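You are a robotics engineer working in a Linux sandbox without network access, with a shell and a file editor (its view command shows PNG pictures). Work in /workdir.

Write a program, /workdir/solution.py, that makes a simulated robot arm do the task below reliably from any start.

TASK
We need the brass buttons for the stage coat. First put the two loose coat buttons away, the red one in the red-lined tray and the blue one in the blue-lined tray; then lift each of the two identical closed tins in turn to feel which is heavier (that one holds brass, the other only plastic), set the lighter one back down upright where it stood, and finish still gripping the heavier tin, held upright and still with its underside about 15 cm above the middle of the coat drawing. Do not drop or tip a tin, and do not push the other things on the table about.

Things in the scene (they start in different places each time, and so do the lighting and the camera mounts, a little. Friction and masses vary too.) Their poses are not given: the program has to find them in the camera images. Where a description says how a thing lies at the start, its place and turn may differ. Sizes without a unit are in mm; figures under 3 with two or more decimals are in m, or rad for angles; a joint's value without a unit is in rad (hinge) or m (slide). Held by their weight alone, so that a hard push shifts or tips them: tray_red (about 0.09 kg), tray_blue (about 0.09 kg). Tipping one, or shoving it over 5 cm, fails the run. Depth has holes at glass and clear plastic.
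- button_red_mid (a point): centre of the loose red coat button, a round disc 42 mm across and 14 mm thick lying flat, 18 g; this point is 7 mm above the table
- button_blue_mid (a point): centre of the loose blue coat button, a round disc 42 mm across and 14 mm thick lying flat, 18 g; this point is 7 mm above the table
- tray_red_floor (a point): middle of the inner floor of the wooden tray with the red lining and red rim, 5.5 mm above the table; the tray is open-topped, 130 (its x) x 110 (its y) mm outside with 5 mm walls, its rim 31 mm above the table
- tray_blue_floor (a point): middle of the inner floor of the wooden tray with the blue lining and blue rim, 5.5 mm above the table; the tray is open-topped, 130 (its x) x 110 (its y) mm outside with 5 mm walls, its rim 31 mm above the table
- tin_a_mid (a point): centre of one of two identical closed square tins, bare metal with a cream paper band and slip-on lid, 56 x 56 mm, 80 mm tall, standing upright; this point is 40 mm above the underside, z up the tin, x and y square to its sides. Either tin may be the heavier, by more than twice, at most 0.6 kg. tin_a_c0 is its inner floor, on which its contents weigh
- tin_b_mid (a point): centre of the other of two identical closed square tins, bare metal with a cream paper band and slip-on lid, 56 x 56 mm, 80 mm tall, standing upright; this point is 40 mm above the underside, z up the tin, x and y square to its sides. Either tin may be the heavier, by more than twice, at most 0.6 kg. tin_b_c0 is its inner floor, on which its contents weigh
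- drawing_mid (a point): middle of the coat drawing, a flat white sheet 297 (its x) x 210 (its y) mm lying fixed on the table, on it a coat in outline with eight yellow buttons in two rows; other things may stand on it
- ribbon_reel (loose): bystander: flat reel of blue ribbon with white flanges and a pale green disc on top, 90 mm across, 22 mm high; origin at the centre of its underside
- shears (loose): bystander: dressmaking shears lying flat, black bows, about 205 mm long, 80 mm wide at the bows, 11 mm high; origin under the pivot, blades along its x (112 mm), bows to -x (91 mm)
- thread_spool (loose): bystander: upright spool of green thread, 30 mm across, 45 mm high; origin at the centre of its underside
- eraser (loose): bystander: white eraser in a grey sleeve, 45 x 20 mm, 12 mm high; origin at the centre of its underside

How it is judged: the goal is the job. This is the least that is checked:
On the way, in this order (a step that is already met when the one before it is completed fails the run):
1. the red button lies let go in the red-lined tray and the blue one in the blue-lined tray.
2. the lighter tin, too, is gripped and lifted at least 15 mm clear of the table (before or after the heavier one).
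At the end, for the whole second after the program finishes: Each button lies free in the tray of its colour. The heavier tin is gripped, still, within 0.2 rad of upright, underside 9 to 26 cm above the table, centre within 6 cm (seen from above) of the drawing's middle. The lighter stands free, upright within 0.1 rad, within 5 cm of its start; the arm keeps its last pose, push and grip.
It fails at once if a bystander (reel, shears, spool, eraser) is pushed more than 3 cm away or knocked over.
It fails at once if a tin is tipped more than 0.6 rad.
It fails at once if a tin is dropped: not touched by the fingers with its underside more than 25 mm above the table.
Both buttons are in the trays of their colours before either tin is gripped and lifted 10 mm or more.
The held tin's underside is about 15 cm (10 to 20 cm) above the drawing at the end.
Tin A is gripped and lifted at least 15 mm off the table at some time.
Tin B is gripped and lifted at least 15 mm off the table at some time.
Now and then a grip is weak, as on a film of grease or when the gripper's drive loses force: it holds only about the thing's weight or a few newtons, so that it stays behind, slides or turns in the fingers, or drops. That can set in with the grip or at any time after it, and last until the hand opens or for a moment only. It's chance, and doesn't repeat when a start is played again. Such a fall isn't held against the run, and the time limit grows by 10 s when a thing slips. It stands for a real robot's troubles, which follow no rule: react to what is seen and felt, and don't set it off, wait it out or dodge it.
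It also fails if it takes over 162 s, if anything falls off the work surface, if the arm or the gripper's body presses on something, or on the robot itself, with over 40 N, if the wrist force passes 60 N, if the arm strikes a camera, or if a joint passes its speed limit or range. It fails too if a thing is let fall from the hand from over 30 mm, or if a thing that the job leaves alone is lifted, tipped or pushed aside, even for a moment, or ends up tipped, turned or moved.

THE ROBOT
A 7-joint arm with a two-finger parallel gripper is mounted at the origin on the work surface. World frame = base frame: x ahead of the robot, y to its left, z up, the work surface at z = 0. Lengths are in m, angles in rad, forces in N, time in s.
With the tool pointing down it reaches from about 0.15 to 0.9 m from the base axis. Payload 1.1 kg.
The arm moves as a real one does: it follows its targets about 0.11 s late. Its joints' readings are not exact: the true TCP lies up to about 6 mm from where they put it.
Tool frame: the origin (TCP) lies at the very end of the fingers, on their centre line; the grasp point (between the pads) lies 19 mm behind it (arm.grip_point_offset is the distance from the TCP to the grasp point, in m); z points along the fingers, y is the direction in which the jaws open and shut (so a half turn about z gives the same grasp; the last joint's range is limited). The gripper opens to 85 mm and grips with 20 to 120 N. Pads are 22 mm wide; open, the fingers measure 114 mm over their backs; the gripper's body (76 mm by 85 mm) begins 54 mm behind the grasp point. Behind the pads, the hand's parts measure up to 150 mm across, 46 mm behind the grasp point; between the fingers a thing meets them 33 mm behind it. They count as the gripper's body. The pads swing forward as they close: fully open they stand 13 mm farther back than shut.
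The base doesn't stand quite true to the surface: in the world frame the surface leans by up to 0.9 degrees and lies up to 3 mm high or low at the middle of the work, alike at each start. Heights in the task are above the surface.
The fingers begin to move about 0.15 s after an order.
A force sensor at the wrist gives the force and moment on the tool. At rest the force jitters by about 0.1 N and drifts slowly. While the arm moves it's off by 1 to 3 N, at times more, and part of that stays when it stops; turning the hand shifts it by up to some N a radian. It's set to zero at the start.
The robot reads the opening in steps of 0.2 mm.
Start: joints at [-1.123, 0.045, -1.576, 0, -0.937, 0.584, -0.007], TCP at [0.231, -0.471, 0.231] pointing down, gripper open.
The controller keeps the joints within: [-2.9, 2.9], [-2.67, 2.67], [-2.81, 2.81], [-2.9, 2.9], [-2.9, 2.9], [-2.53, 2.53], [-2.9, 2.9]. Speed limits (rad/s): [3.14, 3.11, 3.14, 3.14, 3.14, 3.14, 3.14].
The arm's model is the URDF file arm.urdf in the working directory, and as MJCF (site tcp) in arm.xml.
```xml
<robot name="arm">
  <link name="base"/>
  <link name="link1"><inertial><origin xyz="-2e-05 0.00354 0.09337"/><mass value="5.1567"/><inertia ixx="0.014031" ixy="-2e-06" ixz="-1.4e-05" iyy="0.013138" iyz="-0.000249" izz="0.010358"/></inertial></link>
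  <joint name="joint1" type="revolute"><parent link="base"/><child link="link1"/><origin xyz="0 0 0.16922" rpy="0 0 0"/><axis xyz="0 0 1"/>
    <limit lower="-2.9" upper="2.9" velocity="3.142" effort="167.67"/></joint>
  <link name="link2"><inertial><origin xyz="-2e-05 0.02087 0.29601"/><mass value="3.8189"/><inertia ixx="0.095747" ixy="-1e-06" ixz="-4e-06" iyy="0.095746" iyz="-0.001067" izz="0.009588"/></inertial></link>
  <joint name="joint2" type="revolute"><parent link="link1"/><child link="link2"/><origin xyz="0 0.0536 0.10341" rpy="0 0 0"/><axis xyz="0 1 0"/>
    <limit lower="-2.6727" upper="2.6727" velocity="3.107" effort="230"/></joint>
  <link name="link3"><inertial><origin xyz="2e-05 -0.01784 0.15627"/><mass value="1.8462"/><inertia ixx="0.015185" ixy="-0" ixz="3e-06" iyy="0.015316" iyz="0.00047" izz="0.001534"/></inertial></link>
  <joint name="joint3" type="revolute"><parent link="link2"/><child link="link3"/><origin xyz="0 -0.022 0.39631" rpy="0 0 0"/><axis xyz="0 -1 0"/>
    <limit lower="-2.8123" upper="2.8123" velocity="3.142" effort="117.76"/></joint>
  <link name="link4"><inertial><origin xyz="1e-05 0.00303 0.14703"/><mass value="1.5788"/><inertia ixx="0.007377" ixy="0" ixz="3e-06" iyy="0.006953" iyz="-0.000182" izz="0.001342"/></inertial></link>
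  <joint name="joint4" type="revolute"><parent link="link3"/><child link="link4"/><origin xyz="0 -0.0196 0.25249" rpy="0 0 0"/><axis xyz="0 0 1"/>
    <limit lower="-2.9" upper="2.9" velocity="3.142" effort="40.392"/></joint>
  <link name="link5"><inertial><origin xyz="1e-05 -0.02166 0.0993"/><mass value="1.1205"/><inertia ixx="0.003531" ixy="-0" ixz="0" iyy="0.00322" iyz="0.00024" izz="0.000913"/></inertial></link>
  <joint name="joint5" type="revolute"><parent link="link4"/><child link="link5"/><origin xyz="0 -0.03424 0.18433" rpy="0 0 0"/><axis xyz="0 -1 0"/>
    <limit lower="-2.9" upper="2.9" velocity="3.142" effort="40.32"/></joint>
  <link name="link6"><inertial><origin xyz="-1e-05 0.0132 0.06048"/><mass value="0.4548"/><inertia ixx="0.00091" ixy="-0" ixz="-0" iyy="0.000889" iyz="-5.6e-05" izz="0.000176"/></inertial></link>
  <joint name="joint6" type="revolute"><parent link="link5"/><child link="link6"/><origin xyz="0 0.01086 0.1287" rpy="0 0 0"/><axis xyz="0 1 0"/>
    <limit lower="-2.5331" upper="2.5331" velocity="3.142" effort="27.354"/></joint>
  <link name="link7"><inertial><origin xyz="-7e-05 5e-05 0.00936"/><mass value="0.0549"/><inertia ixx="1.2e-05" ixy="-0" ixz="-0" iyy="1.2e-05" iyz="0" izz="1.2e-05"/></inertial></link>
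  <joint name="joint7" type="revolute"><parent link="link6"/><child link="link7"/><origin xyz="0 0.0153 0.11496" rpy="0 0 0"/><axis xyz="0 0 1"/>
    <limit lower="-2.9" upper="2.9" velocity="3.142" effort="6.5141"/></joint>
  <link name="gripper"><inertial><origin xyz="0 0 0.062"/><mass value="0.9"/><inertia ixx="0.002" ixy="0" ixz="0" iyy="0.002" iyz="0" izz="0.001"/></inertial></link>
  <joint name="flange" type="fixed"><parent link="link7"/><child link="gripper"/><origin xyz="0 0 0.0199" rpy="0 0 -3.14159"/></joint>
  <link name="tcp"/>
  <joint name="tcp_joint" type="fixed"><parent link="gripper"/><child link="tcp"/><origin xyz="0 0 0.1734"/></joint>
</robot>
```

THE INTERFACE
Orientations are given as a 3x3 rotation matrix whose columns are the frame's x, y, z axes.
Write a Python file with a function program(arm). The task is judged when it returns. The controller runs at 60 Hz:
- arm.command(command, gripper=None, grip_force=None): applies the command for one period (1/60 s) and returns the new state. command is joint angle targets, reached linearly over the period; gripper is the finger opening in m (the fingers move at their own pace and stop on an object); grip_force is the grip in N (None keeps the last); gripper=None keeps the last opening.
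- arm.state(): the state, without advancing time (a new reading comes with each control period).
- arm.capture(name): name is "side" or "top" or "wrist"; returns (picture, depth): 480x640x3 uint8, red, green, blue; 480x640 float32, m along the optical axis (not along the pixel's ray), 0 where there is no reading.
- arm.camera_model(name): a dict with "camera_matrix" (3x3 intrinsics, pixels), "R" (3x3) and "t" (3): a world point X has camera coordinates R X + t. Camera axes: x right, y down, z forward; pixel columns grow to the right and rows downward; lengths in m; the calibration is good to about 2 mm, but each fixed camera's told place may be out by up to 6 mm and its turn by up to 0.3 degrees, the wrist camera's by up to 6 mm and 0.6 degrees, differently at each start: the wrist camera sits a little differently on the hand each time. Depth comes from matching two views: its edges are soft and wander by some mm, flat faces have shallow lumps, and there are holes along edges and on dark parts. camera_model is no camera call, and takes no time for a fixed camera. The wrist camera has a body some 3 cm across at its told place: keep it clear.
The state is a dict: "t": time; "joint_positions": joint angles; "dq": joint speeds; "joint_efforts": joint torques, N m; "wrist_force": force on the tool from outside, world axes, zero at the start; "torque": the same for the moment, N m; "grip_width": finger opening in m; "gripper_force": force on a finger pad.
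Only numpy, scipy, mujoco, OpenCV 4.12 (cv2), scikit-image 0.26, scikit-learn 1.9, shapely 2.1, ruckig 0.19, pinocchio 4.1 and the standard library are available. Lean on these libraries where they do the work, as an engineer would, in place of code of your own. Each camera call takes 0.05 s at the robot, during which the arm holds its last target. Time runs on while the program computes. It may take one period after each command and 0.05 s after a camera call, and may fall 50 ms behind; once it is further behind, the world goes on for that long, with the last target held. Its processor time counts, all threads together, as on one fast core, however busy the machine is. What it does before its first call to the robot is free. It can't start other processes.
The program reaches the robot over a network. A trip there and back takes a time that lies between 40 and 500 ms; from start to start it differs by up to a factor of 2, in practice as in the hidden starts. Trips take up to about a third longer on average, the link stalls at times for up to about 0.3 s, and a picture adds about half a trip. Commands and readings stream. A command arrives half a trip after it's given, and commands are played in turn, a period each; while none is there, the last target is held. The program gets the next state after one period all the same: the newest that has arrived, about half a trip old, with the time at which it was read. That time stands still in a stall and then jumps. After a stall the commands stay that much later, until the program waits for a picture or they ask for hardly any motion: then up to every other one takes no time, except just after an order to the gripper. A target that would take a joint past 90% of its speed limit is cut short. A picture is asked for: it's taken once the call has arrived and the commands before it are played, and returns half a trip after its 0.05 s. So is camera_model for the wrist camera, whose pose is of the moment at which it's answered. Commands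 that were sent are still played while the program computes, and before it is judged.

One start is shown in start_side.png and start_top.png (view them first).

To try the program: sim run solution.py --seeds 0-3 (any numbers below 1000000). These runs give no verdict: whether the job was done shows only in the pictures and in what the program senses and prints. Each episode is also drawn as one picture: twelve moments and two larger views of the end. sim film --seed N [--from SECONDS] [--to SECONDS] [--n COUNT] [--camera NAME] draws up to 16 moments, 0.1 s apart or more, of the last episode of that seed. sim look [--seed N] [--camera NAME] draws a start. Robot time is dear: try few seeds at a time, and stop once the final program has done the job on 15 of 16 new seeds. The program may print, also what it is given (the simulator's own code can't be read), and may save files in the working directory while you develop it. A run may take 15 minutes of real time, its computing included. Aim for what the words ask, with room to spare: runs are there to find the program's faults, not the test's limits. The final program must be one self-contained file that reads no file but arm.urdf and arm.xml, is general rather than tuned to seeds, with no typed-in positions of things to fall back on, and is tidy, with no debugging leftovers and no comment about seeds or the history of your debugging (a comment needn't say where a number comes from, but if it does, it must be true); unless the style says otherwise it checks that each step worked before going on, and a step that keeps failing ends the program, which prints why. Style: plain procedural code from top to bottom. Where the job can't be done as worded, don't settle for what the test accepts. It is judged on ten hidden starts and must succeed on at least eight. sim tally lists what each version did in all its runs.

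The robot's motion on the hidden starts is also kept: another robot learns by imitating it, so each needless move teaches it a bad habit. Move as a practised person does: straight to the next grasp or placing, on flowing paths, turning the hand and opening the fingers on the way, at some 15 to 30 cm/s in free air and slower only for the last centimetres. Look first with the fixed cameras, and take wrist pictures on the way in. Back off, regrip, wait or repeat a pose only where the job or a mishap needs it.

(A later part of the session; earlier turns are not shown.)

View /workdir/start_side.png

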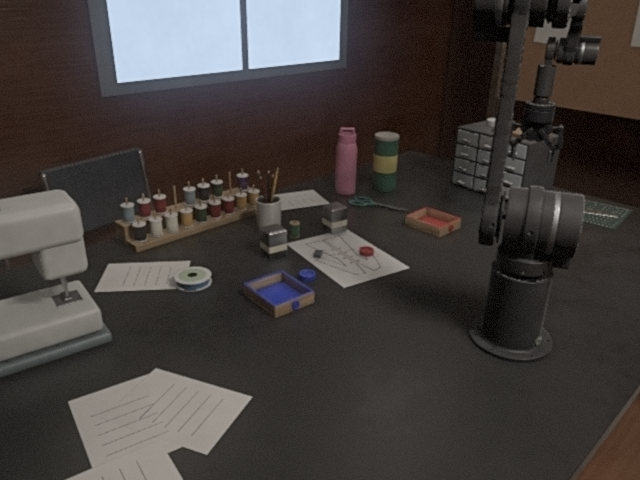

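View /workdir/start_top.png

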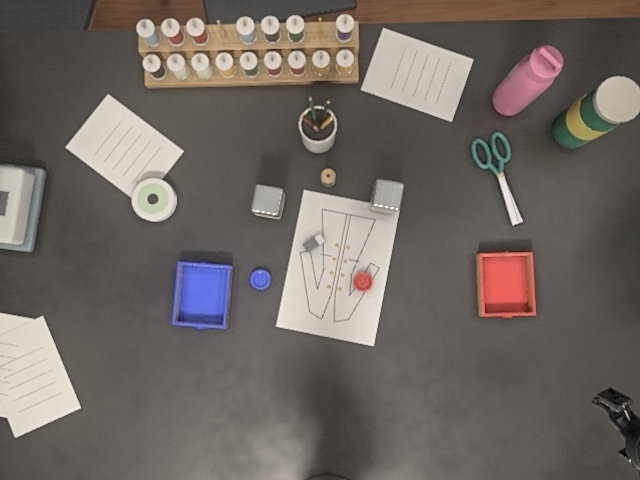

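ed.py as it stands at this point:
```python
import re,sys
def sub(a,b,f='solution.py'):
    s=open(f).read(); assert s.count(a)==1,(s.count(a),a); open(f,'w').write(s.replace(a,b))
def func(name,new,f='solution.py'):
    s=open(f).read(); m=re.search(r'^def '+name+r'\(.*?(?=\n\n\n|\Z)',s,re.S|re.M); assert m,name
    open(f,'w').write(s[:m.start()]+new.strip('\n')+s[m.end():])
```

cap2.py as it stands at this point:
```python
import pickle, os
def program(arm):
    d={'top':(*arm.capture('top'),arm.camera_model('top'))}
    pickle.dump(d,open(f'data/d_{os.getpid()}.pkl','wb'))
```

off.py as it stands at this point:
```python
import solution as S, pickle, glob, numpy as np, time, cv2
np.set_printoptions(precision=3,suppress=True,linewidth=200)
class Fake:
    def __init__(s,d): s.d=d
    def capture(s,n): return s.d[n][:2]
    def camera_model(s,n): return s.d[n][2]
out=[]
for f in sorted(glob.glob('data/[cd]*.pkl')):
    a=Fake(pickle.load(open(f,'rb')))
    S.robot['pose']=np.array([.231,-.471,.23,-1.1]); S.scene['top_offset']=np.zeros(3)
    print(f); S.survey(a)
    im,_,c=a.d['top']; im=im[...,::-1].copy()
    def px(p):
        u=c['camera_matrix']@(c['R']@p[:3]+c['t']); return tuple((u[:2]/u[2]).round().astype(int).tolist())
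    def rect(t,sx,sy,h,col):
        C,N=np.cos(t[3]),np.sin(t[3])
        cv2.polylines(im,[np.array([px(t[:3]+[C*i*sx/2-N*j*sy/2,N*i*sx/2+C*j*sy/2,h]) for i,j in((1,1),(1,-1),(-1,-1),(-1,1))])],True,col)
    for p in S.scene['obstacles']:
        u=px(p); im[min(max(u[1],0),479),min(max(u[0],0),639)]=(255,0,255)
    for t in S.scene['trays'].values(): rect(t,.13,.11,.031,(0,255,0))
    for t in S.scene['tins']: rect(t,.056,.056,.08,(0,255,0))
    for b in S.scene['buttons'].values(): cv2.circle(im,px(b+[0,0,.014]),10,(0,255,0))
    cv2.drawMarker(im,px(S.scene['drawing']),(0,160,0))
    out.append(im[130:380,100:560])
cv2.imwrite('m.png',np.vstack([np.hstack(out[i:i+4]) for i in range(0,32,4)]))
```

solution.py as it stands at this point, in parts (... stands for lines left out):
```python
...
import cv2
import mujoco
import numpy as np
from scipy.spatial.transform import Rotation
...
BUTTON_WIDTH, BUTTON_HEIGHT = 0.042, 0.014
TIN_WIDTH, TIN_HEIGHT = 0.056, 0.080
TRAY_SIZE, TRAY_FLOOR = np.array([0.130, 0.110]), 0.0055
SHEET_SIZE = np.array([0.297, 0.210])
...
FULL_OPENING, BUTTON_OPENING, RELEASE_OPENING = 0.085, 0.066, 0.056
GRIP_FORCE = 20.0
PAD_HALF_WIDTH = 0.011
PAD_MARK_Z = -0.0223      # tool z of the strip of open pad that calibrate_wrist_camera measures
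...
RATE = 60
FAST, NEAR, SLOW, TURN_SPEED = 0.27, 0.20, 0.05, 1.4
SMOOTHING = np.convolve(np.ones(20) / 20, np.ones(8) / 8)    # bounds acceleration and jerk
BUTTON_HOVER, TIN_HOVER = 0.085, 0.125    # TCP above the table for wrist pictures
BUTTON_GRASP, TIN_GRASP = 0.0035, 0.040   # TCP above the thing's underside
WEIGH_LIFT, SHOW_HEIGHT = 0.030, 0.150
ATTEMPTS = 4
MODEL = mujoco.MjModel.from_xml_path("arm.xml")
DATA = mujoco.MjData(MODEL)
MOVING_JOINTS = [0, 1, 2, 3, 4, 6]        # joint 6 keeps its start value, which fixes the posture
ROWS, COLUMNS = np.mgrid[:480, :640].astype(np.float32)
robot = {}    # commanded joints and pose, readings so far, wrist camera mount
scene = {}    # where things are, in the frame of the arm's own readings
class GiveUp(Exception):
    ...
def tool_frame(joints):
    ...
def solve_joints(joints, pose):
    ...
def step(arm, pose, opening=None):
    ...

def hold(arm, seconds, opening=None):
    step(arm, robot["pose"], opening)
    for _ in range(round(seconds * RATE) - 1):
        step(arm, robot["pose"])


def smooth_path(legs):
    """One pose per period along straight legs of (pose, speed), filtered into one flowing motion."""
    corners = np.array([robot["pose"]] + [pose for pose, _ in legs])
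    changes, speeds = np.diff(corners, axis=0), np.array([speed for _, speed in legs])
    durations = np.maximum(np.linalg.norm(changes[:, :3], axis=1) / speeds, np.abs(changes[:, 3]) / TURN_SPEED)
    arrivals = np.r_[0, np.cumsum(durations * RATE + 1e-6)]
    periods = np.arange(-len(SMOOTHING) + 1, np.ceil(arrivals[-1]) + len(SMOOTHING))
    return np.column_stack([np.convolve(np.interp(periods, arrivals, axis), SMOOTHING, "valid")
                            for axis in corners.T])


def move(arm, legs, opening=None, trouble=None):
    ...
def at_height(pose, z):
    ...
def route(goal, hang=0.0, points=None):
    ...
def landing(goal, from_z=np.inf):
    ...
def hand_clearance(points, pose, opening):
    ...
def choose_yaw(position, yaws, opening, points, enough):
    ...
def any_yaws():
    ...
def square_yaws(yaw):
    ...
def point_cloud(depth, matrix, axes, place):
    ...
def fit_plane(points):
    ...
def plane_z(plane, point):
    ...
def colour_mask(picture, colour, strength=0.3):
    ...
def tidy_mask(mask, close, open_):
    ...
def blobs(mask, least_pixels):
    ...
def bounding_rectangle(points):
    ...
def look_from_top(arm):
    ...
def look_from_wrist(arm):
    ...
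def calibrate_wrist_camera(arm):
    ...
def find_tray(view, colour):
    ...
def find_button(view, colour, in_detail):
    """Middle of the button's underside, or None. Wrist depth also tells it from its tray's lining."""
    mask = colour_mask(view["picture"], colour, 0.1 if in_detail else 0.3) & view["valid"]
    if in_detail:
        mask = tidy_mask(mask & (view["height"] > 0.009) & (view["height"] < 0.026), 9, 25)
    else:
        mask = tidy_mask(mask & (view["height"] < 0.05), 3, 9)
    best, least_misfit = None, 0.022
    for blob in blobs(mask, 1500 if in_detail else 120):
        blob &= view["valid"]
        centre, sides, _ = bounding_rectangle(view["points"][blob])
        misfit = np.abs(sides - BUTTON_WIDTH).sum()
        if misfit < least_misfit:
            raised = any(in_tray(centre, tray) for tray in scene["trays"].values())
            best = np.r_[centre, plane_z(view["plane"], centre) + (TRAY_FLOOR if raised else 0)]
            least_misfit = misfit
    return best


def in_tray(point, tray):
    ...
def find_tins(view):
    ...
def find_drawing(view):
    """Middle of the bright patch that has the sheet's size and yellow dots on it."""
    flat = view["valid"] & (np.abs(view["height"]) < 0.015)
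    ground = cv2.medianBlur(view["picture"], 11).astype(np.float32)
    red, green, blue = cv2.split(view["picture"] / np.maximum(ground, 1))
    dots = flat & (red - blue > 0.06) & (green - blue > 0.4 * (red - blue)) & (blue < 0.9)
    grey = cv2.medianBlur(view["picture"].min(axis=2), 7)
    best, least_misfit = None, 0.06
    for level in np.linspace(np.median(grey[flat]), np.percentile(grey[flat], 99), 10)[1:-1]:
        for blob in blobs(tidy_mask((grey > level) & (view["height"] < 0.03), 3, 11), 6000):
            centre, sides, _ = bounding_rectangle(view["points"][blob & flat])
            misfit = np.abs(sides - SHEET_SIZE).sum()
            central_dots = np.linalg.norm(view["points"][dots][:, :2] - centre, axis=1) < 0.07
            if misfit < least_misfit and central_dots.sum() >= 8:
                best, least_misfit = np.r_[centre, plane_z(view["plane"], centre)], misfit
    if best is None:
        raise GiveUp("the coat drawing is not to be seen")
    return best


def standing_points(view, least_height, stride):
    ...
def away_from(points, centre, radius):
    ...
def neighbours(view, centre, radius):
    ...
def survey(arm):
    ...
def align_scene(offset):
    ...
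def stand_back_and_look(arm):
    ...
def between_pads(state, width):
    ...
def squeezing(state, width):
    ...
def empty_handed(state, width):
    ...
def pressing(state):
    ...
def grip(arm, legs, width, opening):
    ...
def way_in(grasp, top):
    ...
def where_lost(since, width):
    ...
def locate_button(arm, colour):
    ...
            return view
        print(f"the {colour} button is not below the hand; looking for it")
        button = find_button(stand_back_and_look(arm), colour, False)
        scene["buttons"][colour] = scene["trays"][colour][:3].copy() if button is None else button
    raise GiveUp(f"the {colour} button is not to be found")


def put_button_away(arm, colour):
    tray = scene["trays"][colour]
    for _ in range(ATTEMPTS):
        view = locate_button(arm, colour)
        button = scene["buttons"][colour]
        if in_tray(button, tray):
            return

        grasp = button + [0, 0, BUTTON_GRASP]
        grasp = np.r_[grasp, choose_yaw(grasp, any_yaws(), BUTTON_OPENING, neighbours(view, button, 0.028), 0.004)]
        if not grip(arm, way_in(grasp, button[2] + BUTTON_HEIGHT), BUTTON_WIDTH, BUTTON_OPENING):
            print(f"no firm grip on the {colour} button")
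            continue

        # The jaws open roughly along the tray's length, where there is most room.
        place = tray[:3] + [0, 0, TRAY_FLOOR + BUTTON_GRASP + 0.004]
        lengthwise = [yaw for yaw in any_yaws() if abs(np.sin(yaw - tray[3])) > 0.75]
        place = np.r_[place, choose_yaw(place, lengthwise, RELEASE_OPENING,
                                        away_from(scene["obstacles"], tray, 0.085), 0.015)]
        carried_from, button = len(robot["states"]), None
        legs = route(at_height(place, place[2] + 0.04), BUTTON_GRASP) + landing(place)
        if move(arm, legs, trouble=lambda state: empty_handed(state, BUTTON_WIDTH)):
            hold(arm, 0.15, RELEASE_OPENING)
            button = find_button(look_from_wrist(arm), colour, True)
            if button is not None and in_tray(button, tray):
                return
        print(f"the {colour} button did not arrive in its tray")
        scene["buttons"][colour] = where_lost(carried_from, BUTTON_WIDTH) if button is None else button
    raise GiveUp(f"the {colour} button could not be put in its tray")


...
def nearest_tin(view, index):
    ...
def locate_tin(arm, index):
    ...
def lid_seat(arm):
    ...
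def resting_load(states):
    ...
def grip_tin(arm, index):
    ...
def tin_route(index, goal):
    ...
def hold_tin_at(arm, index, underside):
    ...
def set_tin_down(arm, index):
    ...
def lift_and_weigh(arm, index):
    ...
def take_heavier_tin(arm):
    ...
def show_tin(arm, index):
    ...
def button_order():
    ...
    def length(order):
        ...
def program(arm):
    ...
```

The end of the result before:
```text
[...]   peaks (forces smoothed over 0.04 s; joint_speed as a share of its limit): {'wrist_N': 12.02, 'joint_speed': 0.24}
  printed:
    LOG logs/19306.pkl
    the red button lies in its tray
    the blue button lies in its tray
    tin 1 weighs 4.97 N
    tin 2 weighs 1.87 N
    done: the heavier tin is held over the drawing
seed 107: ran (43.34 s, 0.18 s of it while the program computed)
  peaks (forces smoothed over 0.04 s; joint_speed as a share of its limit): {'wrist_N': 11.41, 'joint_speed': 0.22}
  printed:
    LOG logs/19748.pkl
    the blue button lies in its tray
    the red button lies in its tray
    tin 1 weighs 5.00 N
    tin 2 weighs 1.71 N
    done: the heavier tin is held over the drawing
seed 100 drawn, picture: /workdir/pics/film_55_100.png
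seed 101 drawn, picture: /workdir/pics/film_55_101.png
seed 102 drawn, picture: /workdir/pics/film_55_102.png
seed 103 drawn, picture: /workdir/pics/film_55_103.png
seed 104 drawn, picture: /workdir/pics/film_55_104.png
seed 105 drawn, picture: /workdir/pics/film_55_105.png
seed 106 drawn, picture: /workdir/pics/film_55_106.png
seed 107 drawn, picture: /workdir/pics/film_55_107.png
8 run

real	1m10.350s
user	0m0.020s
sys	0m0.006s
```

```bash
cd /workdir; cat > ends.py <<'E'
import sys,re,glob,pickle,cv2,numpy as np
# each row: wrist at end | top at end | end (red channel) over start (green, blue)
txt=open(sys.argv[1]).read(); pairs=re.findall(r'seed (\d+): .*?LOG (\S+)',txt,re.S); pics=dict(re.findall(r'seed (\d+) drawn, picture: (\S+)',txt))
rows=[]
for seed,lg in pairs:
    f=cv2.imread(pics[seed]); w,t=f[675:,:600],cv2.resize(f[675:,600:],(640,480))
    s=pickle.load(open(lg,'rb'))[1][0][2][0]
    a,b=cv2.cvtColor(t,cv2.COLOR_BGR2GRAY),cv2.cvtColor(s,cv2.COLOR_RGB2GRAY)
    b=np.clip(b*(np.median(a)/np.median(b)),0,255).astype('u1')
    r=np.hstack([cv2.resize(w,(240,300)) if 0 else cv2.resize(w,(400,300)),t[80:380,100:560],np.dstack([b,b,a])[80:380,100:560]]); cv2.putText(r,seed,(5,60),0,1,(0,255,0),2); rows.append(r)
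for k in range(0,len(rows),8):
    R=rows[k:k+8]; cv2.imwrite(f'ends{k//8}.png',np.vstack(R))
E
python - <<'E'
L=dict(zip(range(100,108),[16529,16533,16532,16531,19176,19265,19306,19748]))
open('/workdir/r.txt','w').write(''.join(f'seed {s}: ran LOG logs/{l}.pkl\n' for s,l in L.items())+''.join(f'seed {s} drawn, picture: pics/film_55_{s}.png\n' for s in L))
E
python ends.py r.txt; python show.py 16533
```

View /workdir/ends0.png

View /workdir/m.png

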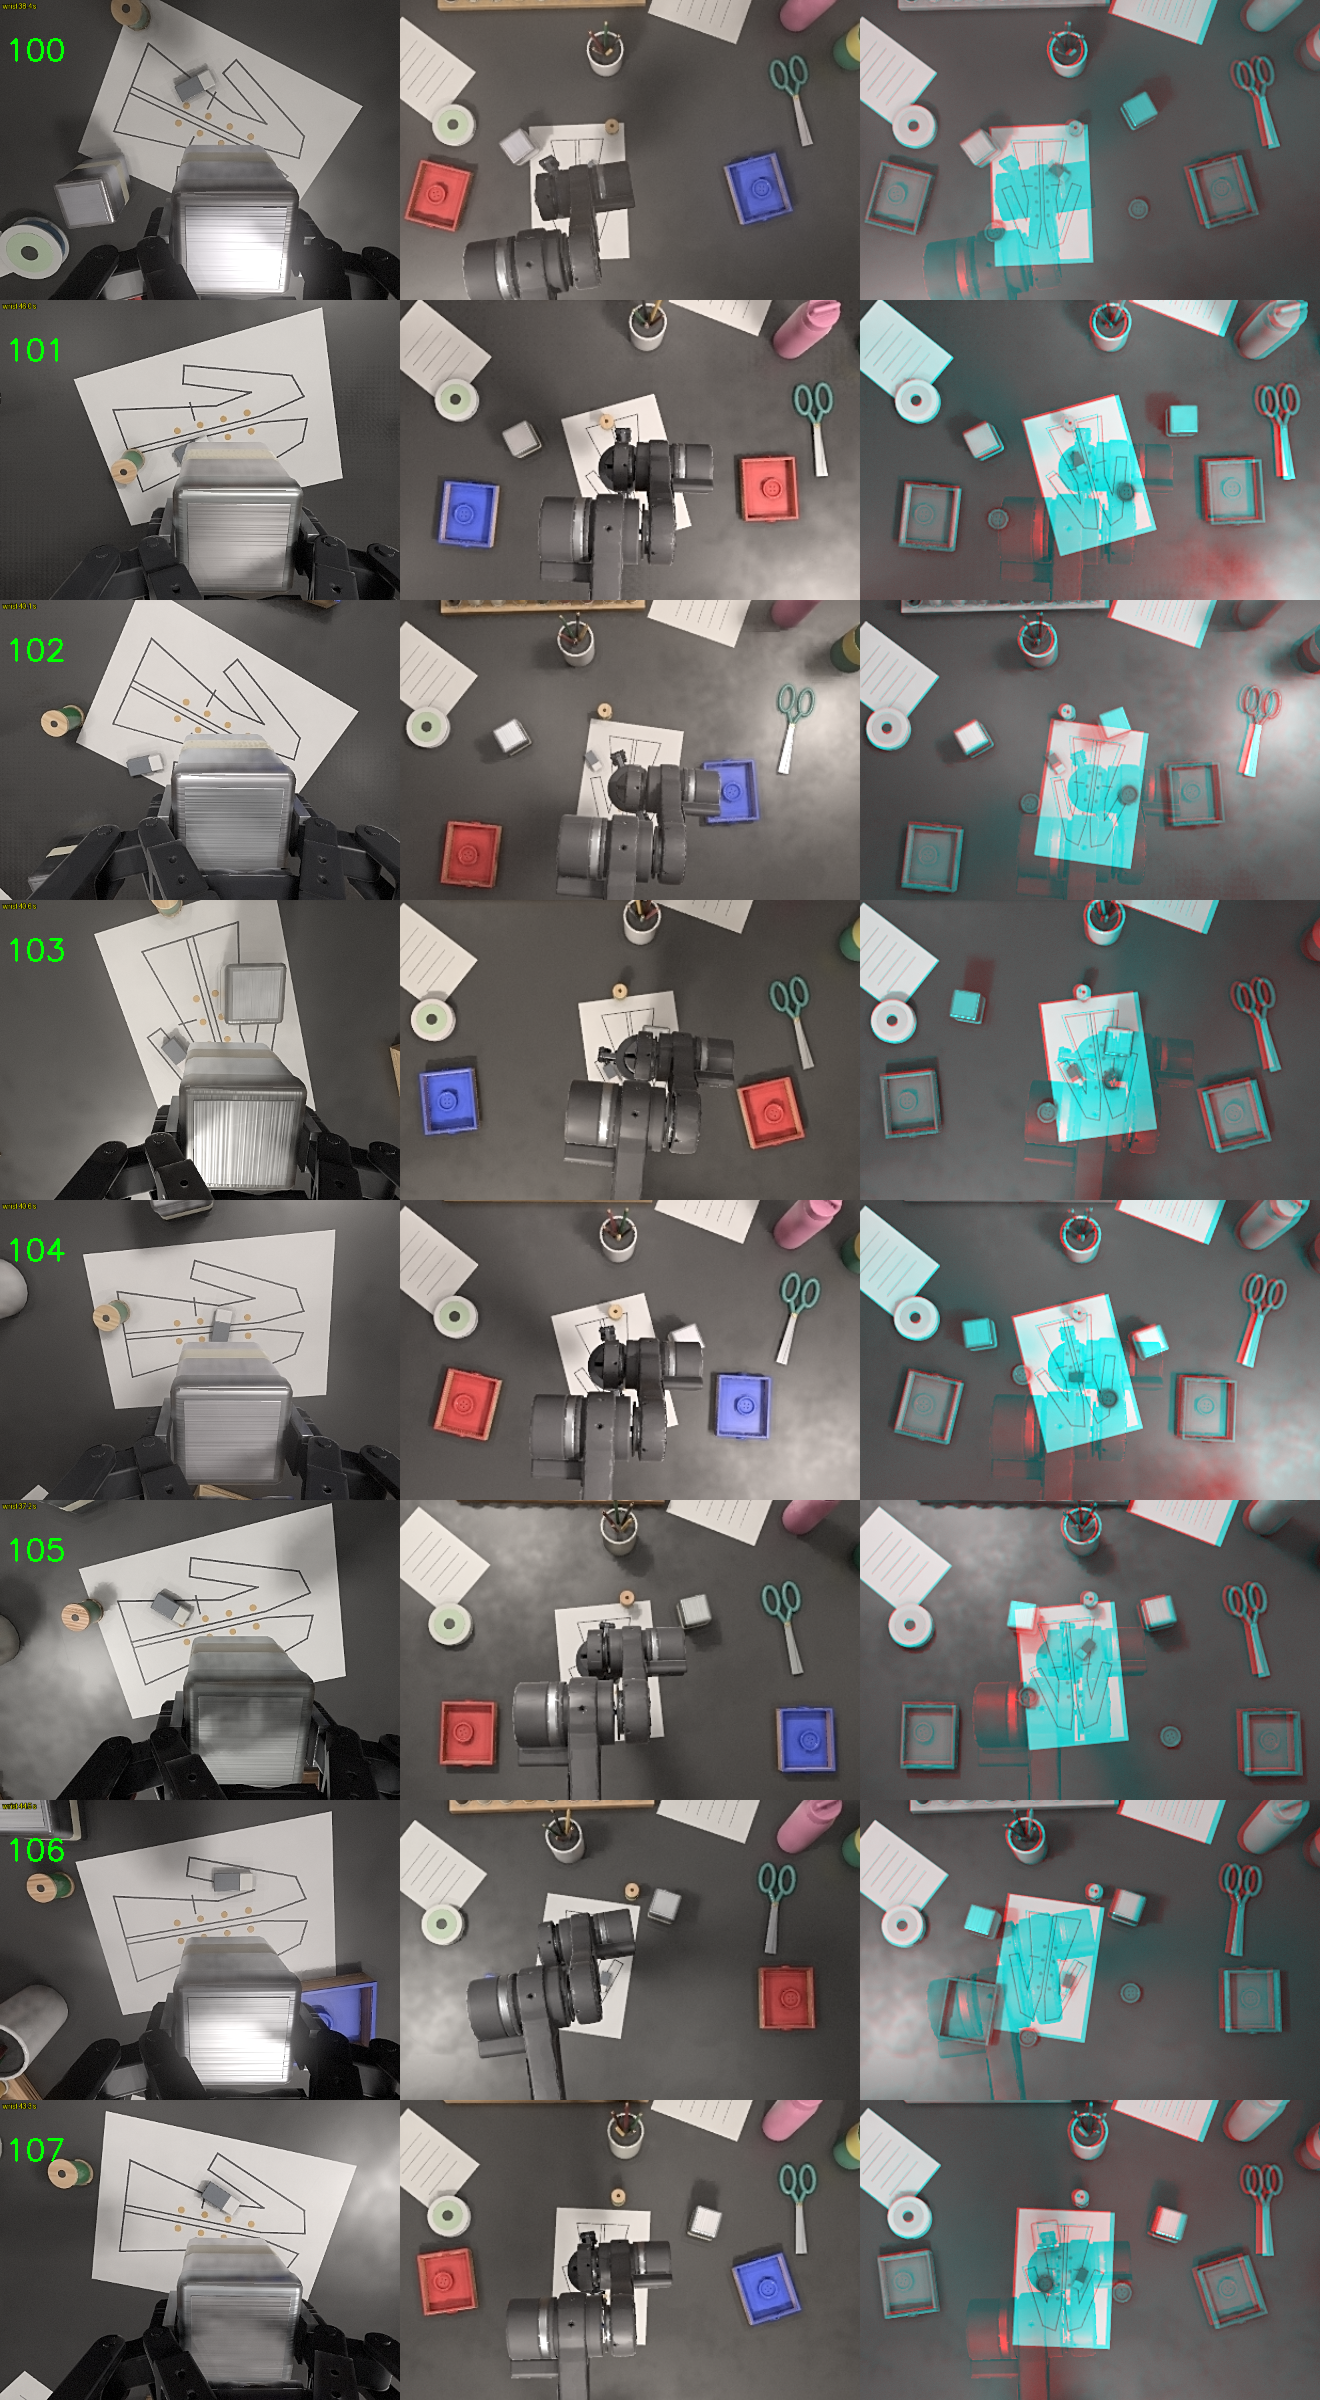

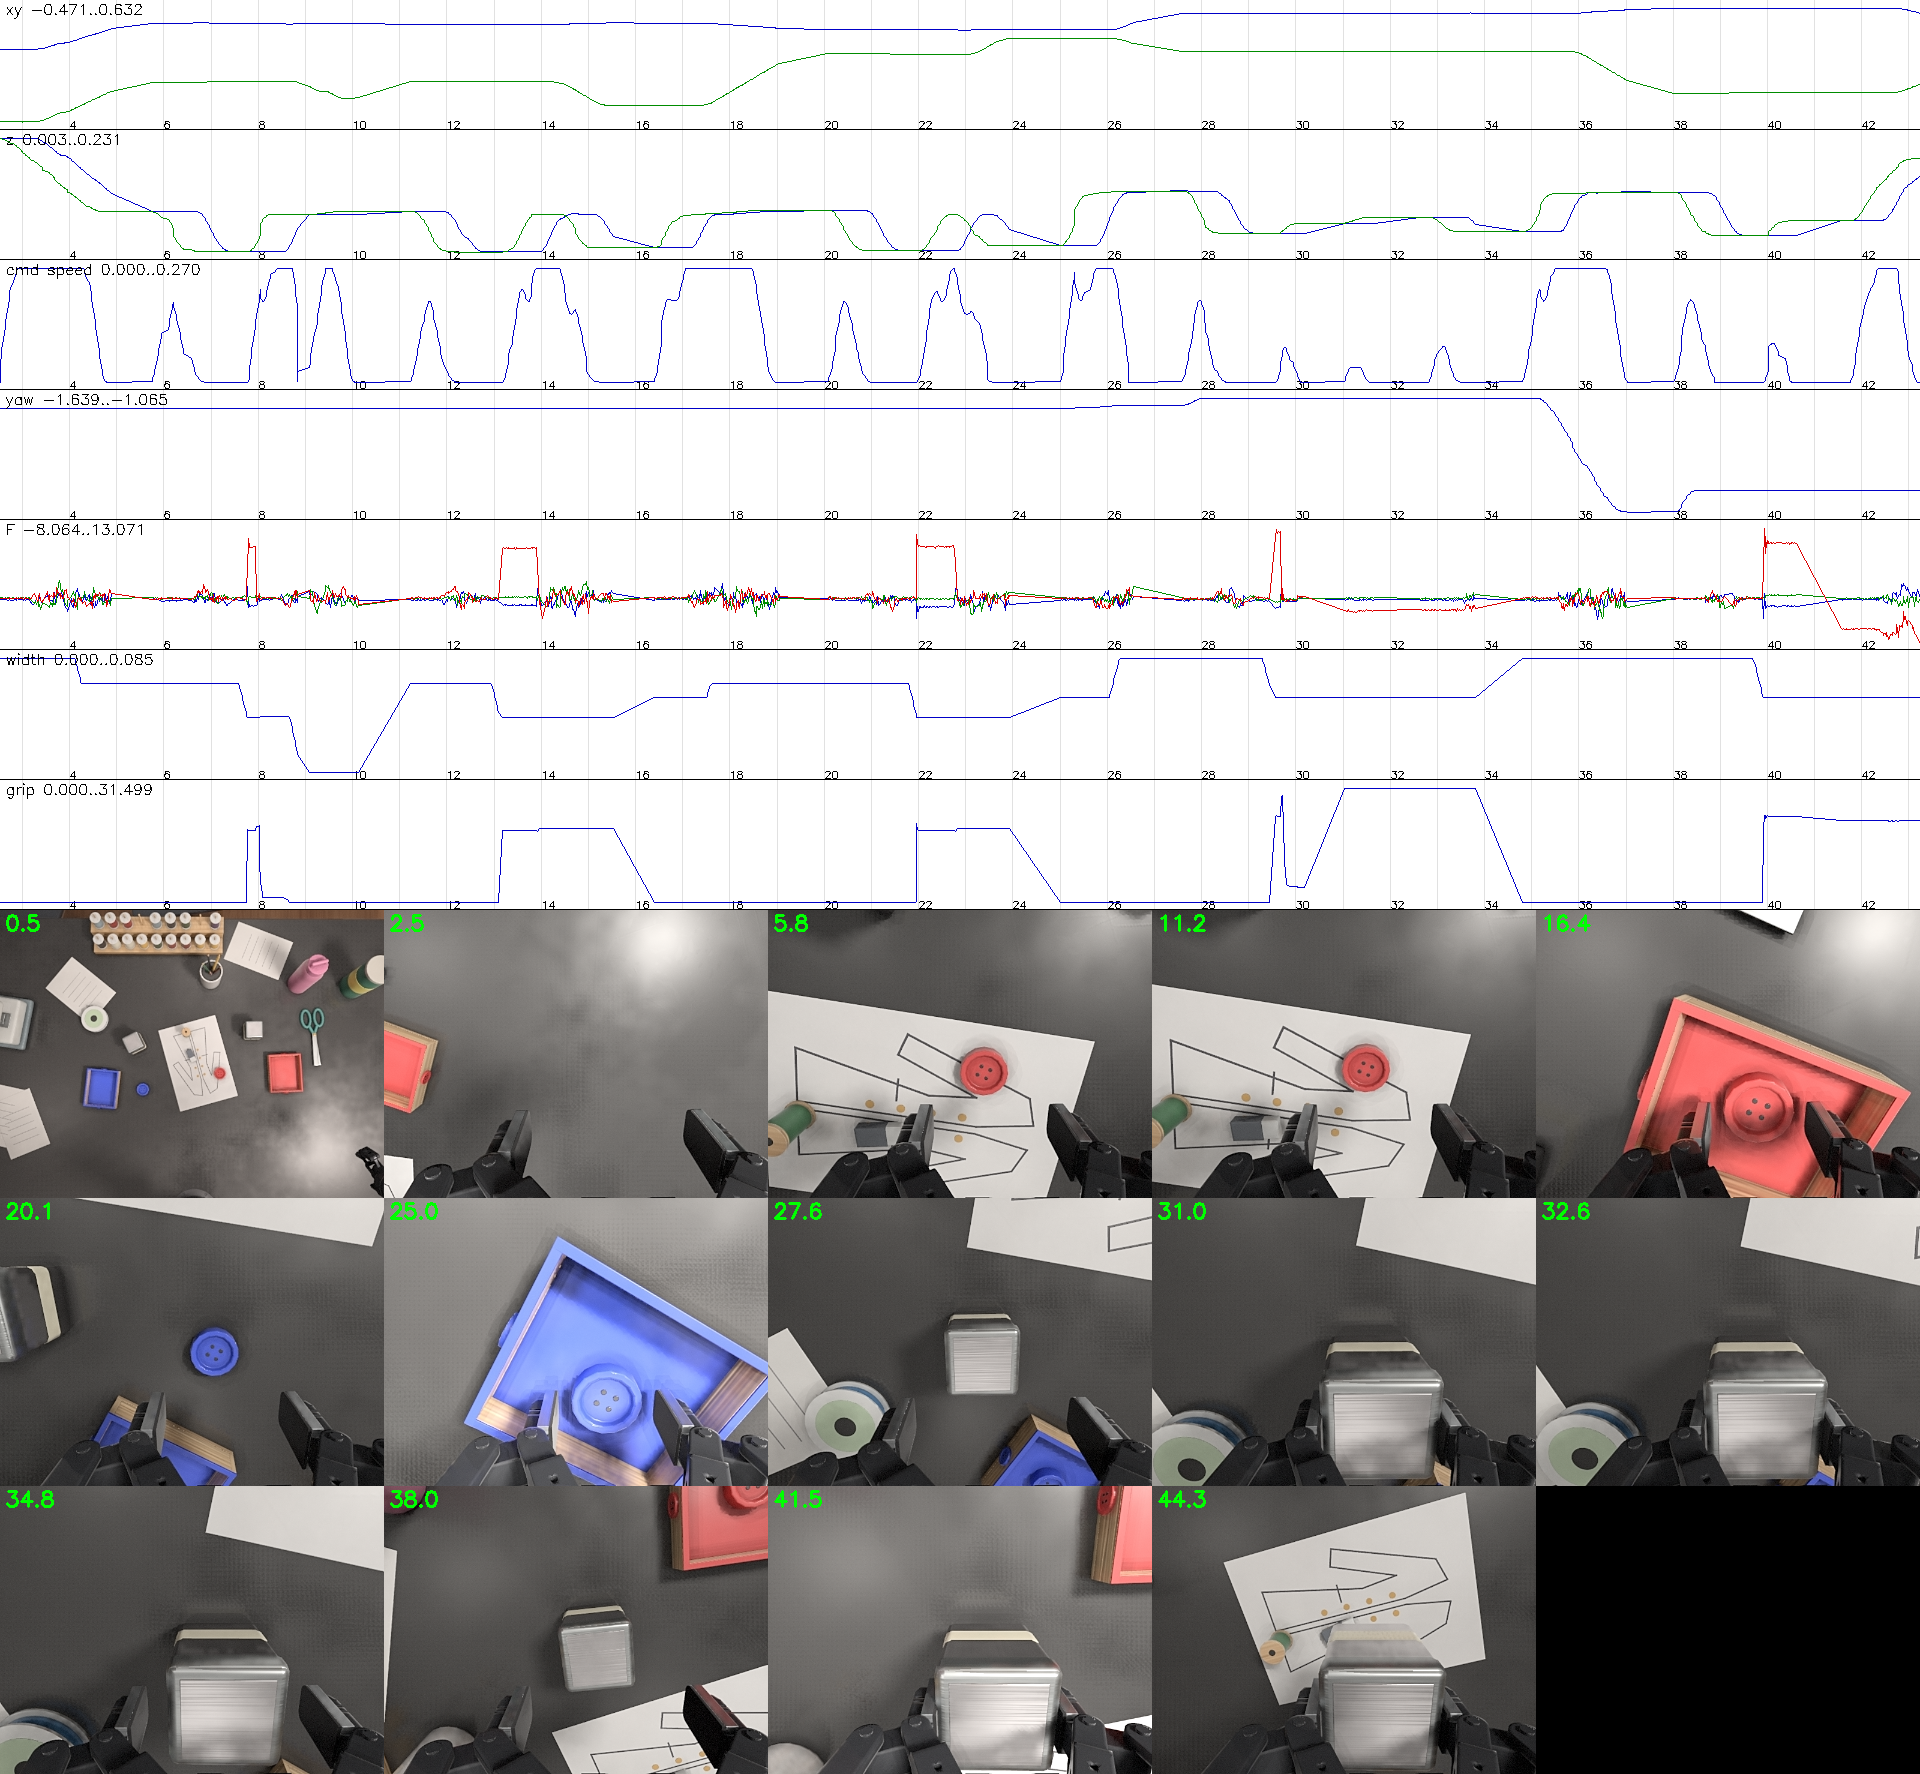

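```bash
cd /workdir; cat > e1.py <<'E'
from ed import *
sub('''        legs = route(at_height(place, place[2] + 0.04), BUTTON_GRASP) + landing(place)
        if move(arm, legs, trouble=lambda state: empty_handed(state, BUTTON_WIDTH)):
''','''        if carry_button(arm, place):
''')
sub('''def put_button_away(''','''def carry_button(arm, place):
    """Carry the button to its place. If the grip goes slack, stop and feel whether it is still there."""
    def legs():
        if np.linalg.norm(place[:2] - robot["pose"][:2]) < 0.003:
            return landing(place, robot["pose"][2])
        return route(at_height(place, place[2] + 0.04), BUTTON_GRASP) + landing(place)

    if move(arm, legs(), trouble=lambda state: state["gripper_force"] < 4):
        return True
    catch_up(arm)
    return (not empty_handed(arm.state(), BUTTON_WIDTH)
            and move(arm, legs(), trouble=lambda state: empty_handed(state, BUTTON_WIDTH)))


def put_button_away(''')
sub('''def smooth_path(''','''def catch_up(arm):
    """Hold until the readings, which come late, show the arm where it was sent."""
    for _ in range(2 * RATE):
        position, _ = tool_frame(step(arm, robot["pose"])["joint_positions"])
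        if np.linalg.norm(position - robot["pose"][:3]) < 0.002:
            return


def smooth_path(''')
sub('''(grey > level) & (view["height"] < 0.03), 3, 11)''','''(grey > level) & view["valid"] & (np.abs(view["height"]) < 0.03), 3, 11)''')
sub('99), 10)[1:-1]','99), 14)[1:-1]')
sub('''    if in_detail:
''','''    if in_detail:
''')
E
python e1.py
cat > inj.py <<'E'

_n={'b':0,'t':0,'h':0}
_fb,_nt,_ht=find_button,nearest_tin,hold_tin_at
def find_button(v,c,d):
    if d:
        _n['b']+=1
        if _n['b']==3: return None
    return _fb(v,c,d)
def nearest_tin(v,i):
    _n['t']+=1
    return None if _n['t']==2 else _nt(v,i)
def hold_tin_at(a,i,u):
    r=_ht(a,i,u)
    if u[2]>.1 or _n['h']==0:
        _n['h']+=1
        if _n['h']<=2: print('INJECT'); return False
    return r
E
cat solution.py inj.py spy.py > dev.py; sim run dev.py --seeds 110-111; rm -f data/d_*; sim run cap2.py --seeds 200-239 >/dev/null; sed -i 's/range(0,32,4)/range(8,48,5)/; s/out\[i:i+4\]/out[i:i+5]/; s/    for p in S.scene\[.obstacles.\]:/    for p in []:/' off.py; cp m.png old.png; python off.py | tail -3
```

View /workdir/m.png

```text
seed 110: ran (69.3 s, 0.23 s of it while the program computed)
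  peaks (forces smoothed over 0.04 s; joint_speed as a share of its limit): {'wrist_N': 11.93, 'joint_speed': 0.23}
  printed:
    LOG logs/26801.pkl
    the blue button lies in its tray
    the red button is not below the hand; looking for it
    the red button lies in its tray
    INJECT
    tin 1 weighs 5.00 N
    the tin is not below the hand; looking for it
    tin 2 weighs 2.31 N
    INJECT
    done: the heavier tin is held over the drawing
seed 111: ran (74.65 s, 0.23 s of it while the program computed)
  peaks (forces smoothed over 0.04 s; joint_speed as a share of its limit): {'wrist_N': 11.66, 'joint_speed': 0.22}
  printed:
    LOG logs/26802.pkl
    the red button lies in its tray
    the blue button is not below the hand; looking for it
    the blue button lies in its tray
    INJECT
    tin 1 weighs 5.76 N
    the tin is not below the hand; looking for it
    the grip gave way for a moment; the tin has sunk 13 mm
    tin 2 weighs 1.88 N
    INJECT
    the grip gave way for a moment; the tin has sunk 2 mm
    done: the heavier tin is held over the drawing
seed 110 drawn, picture: /workdir/pics/film_57_110.png
seed 111 drawn, picture: /workdir/pics/film_57_111.png
2 run
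data/d_31323.pkl
data/d_31326.pkl
data/d_31391.pkl
```

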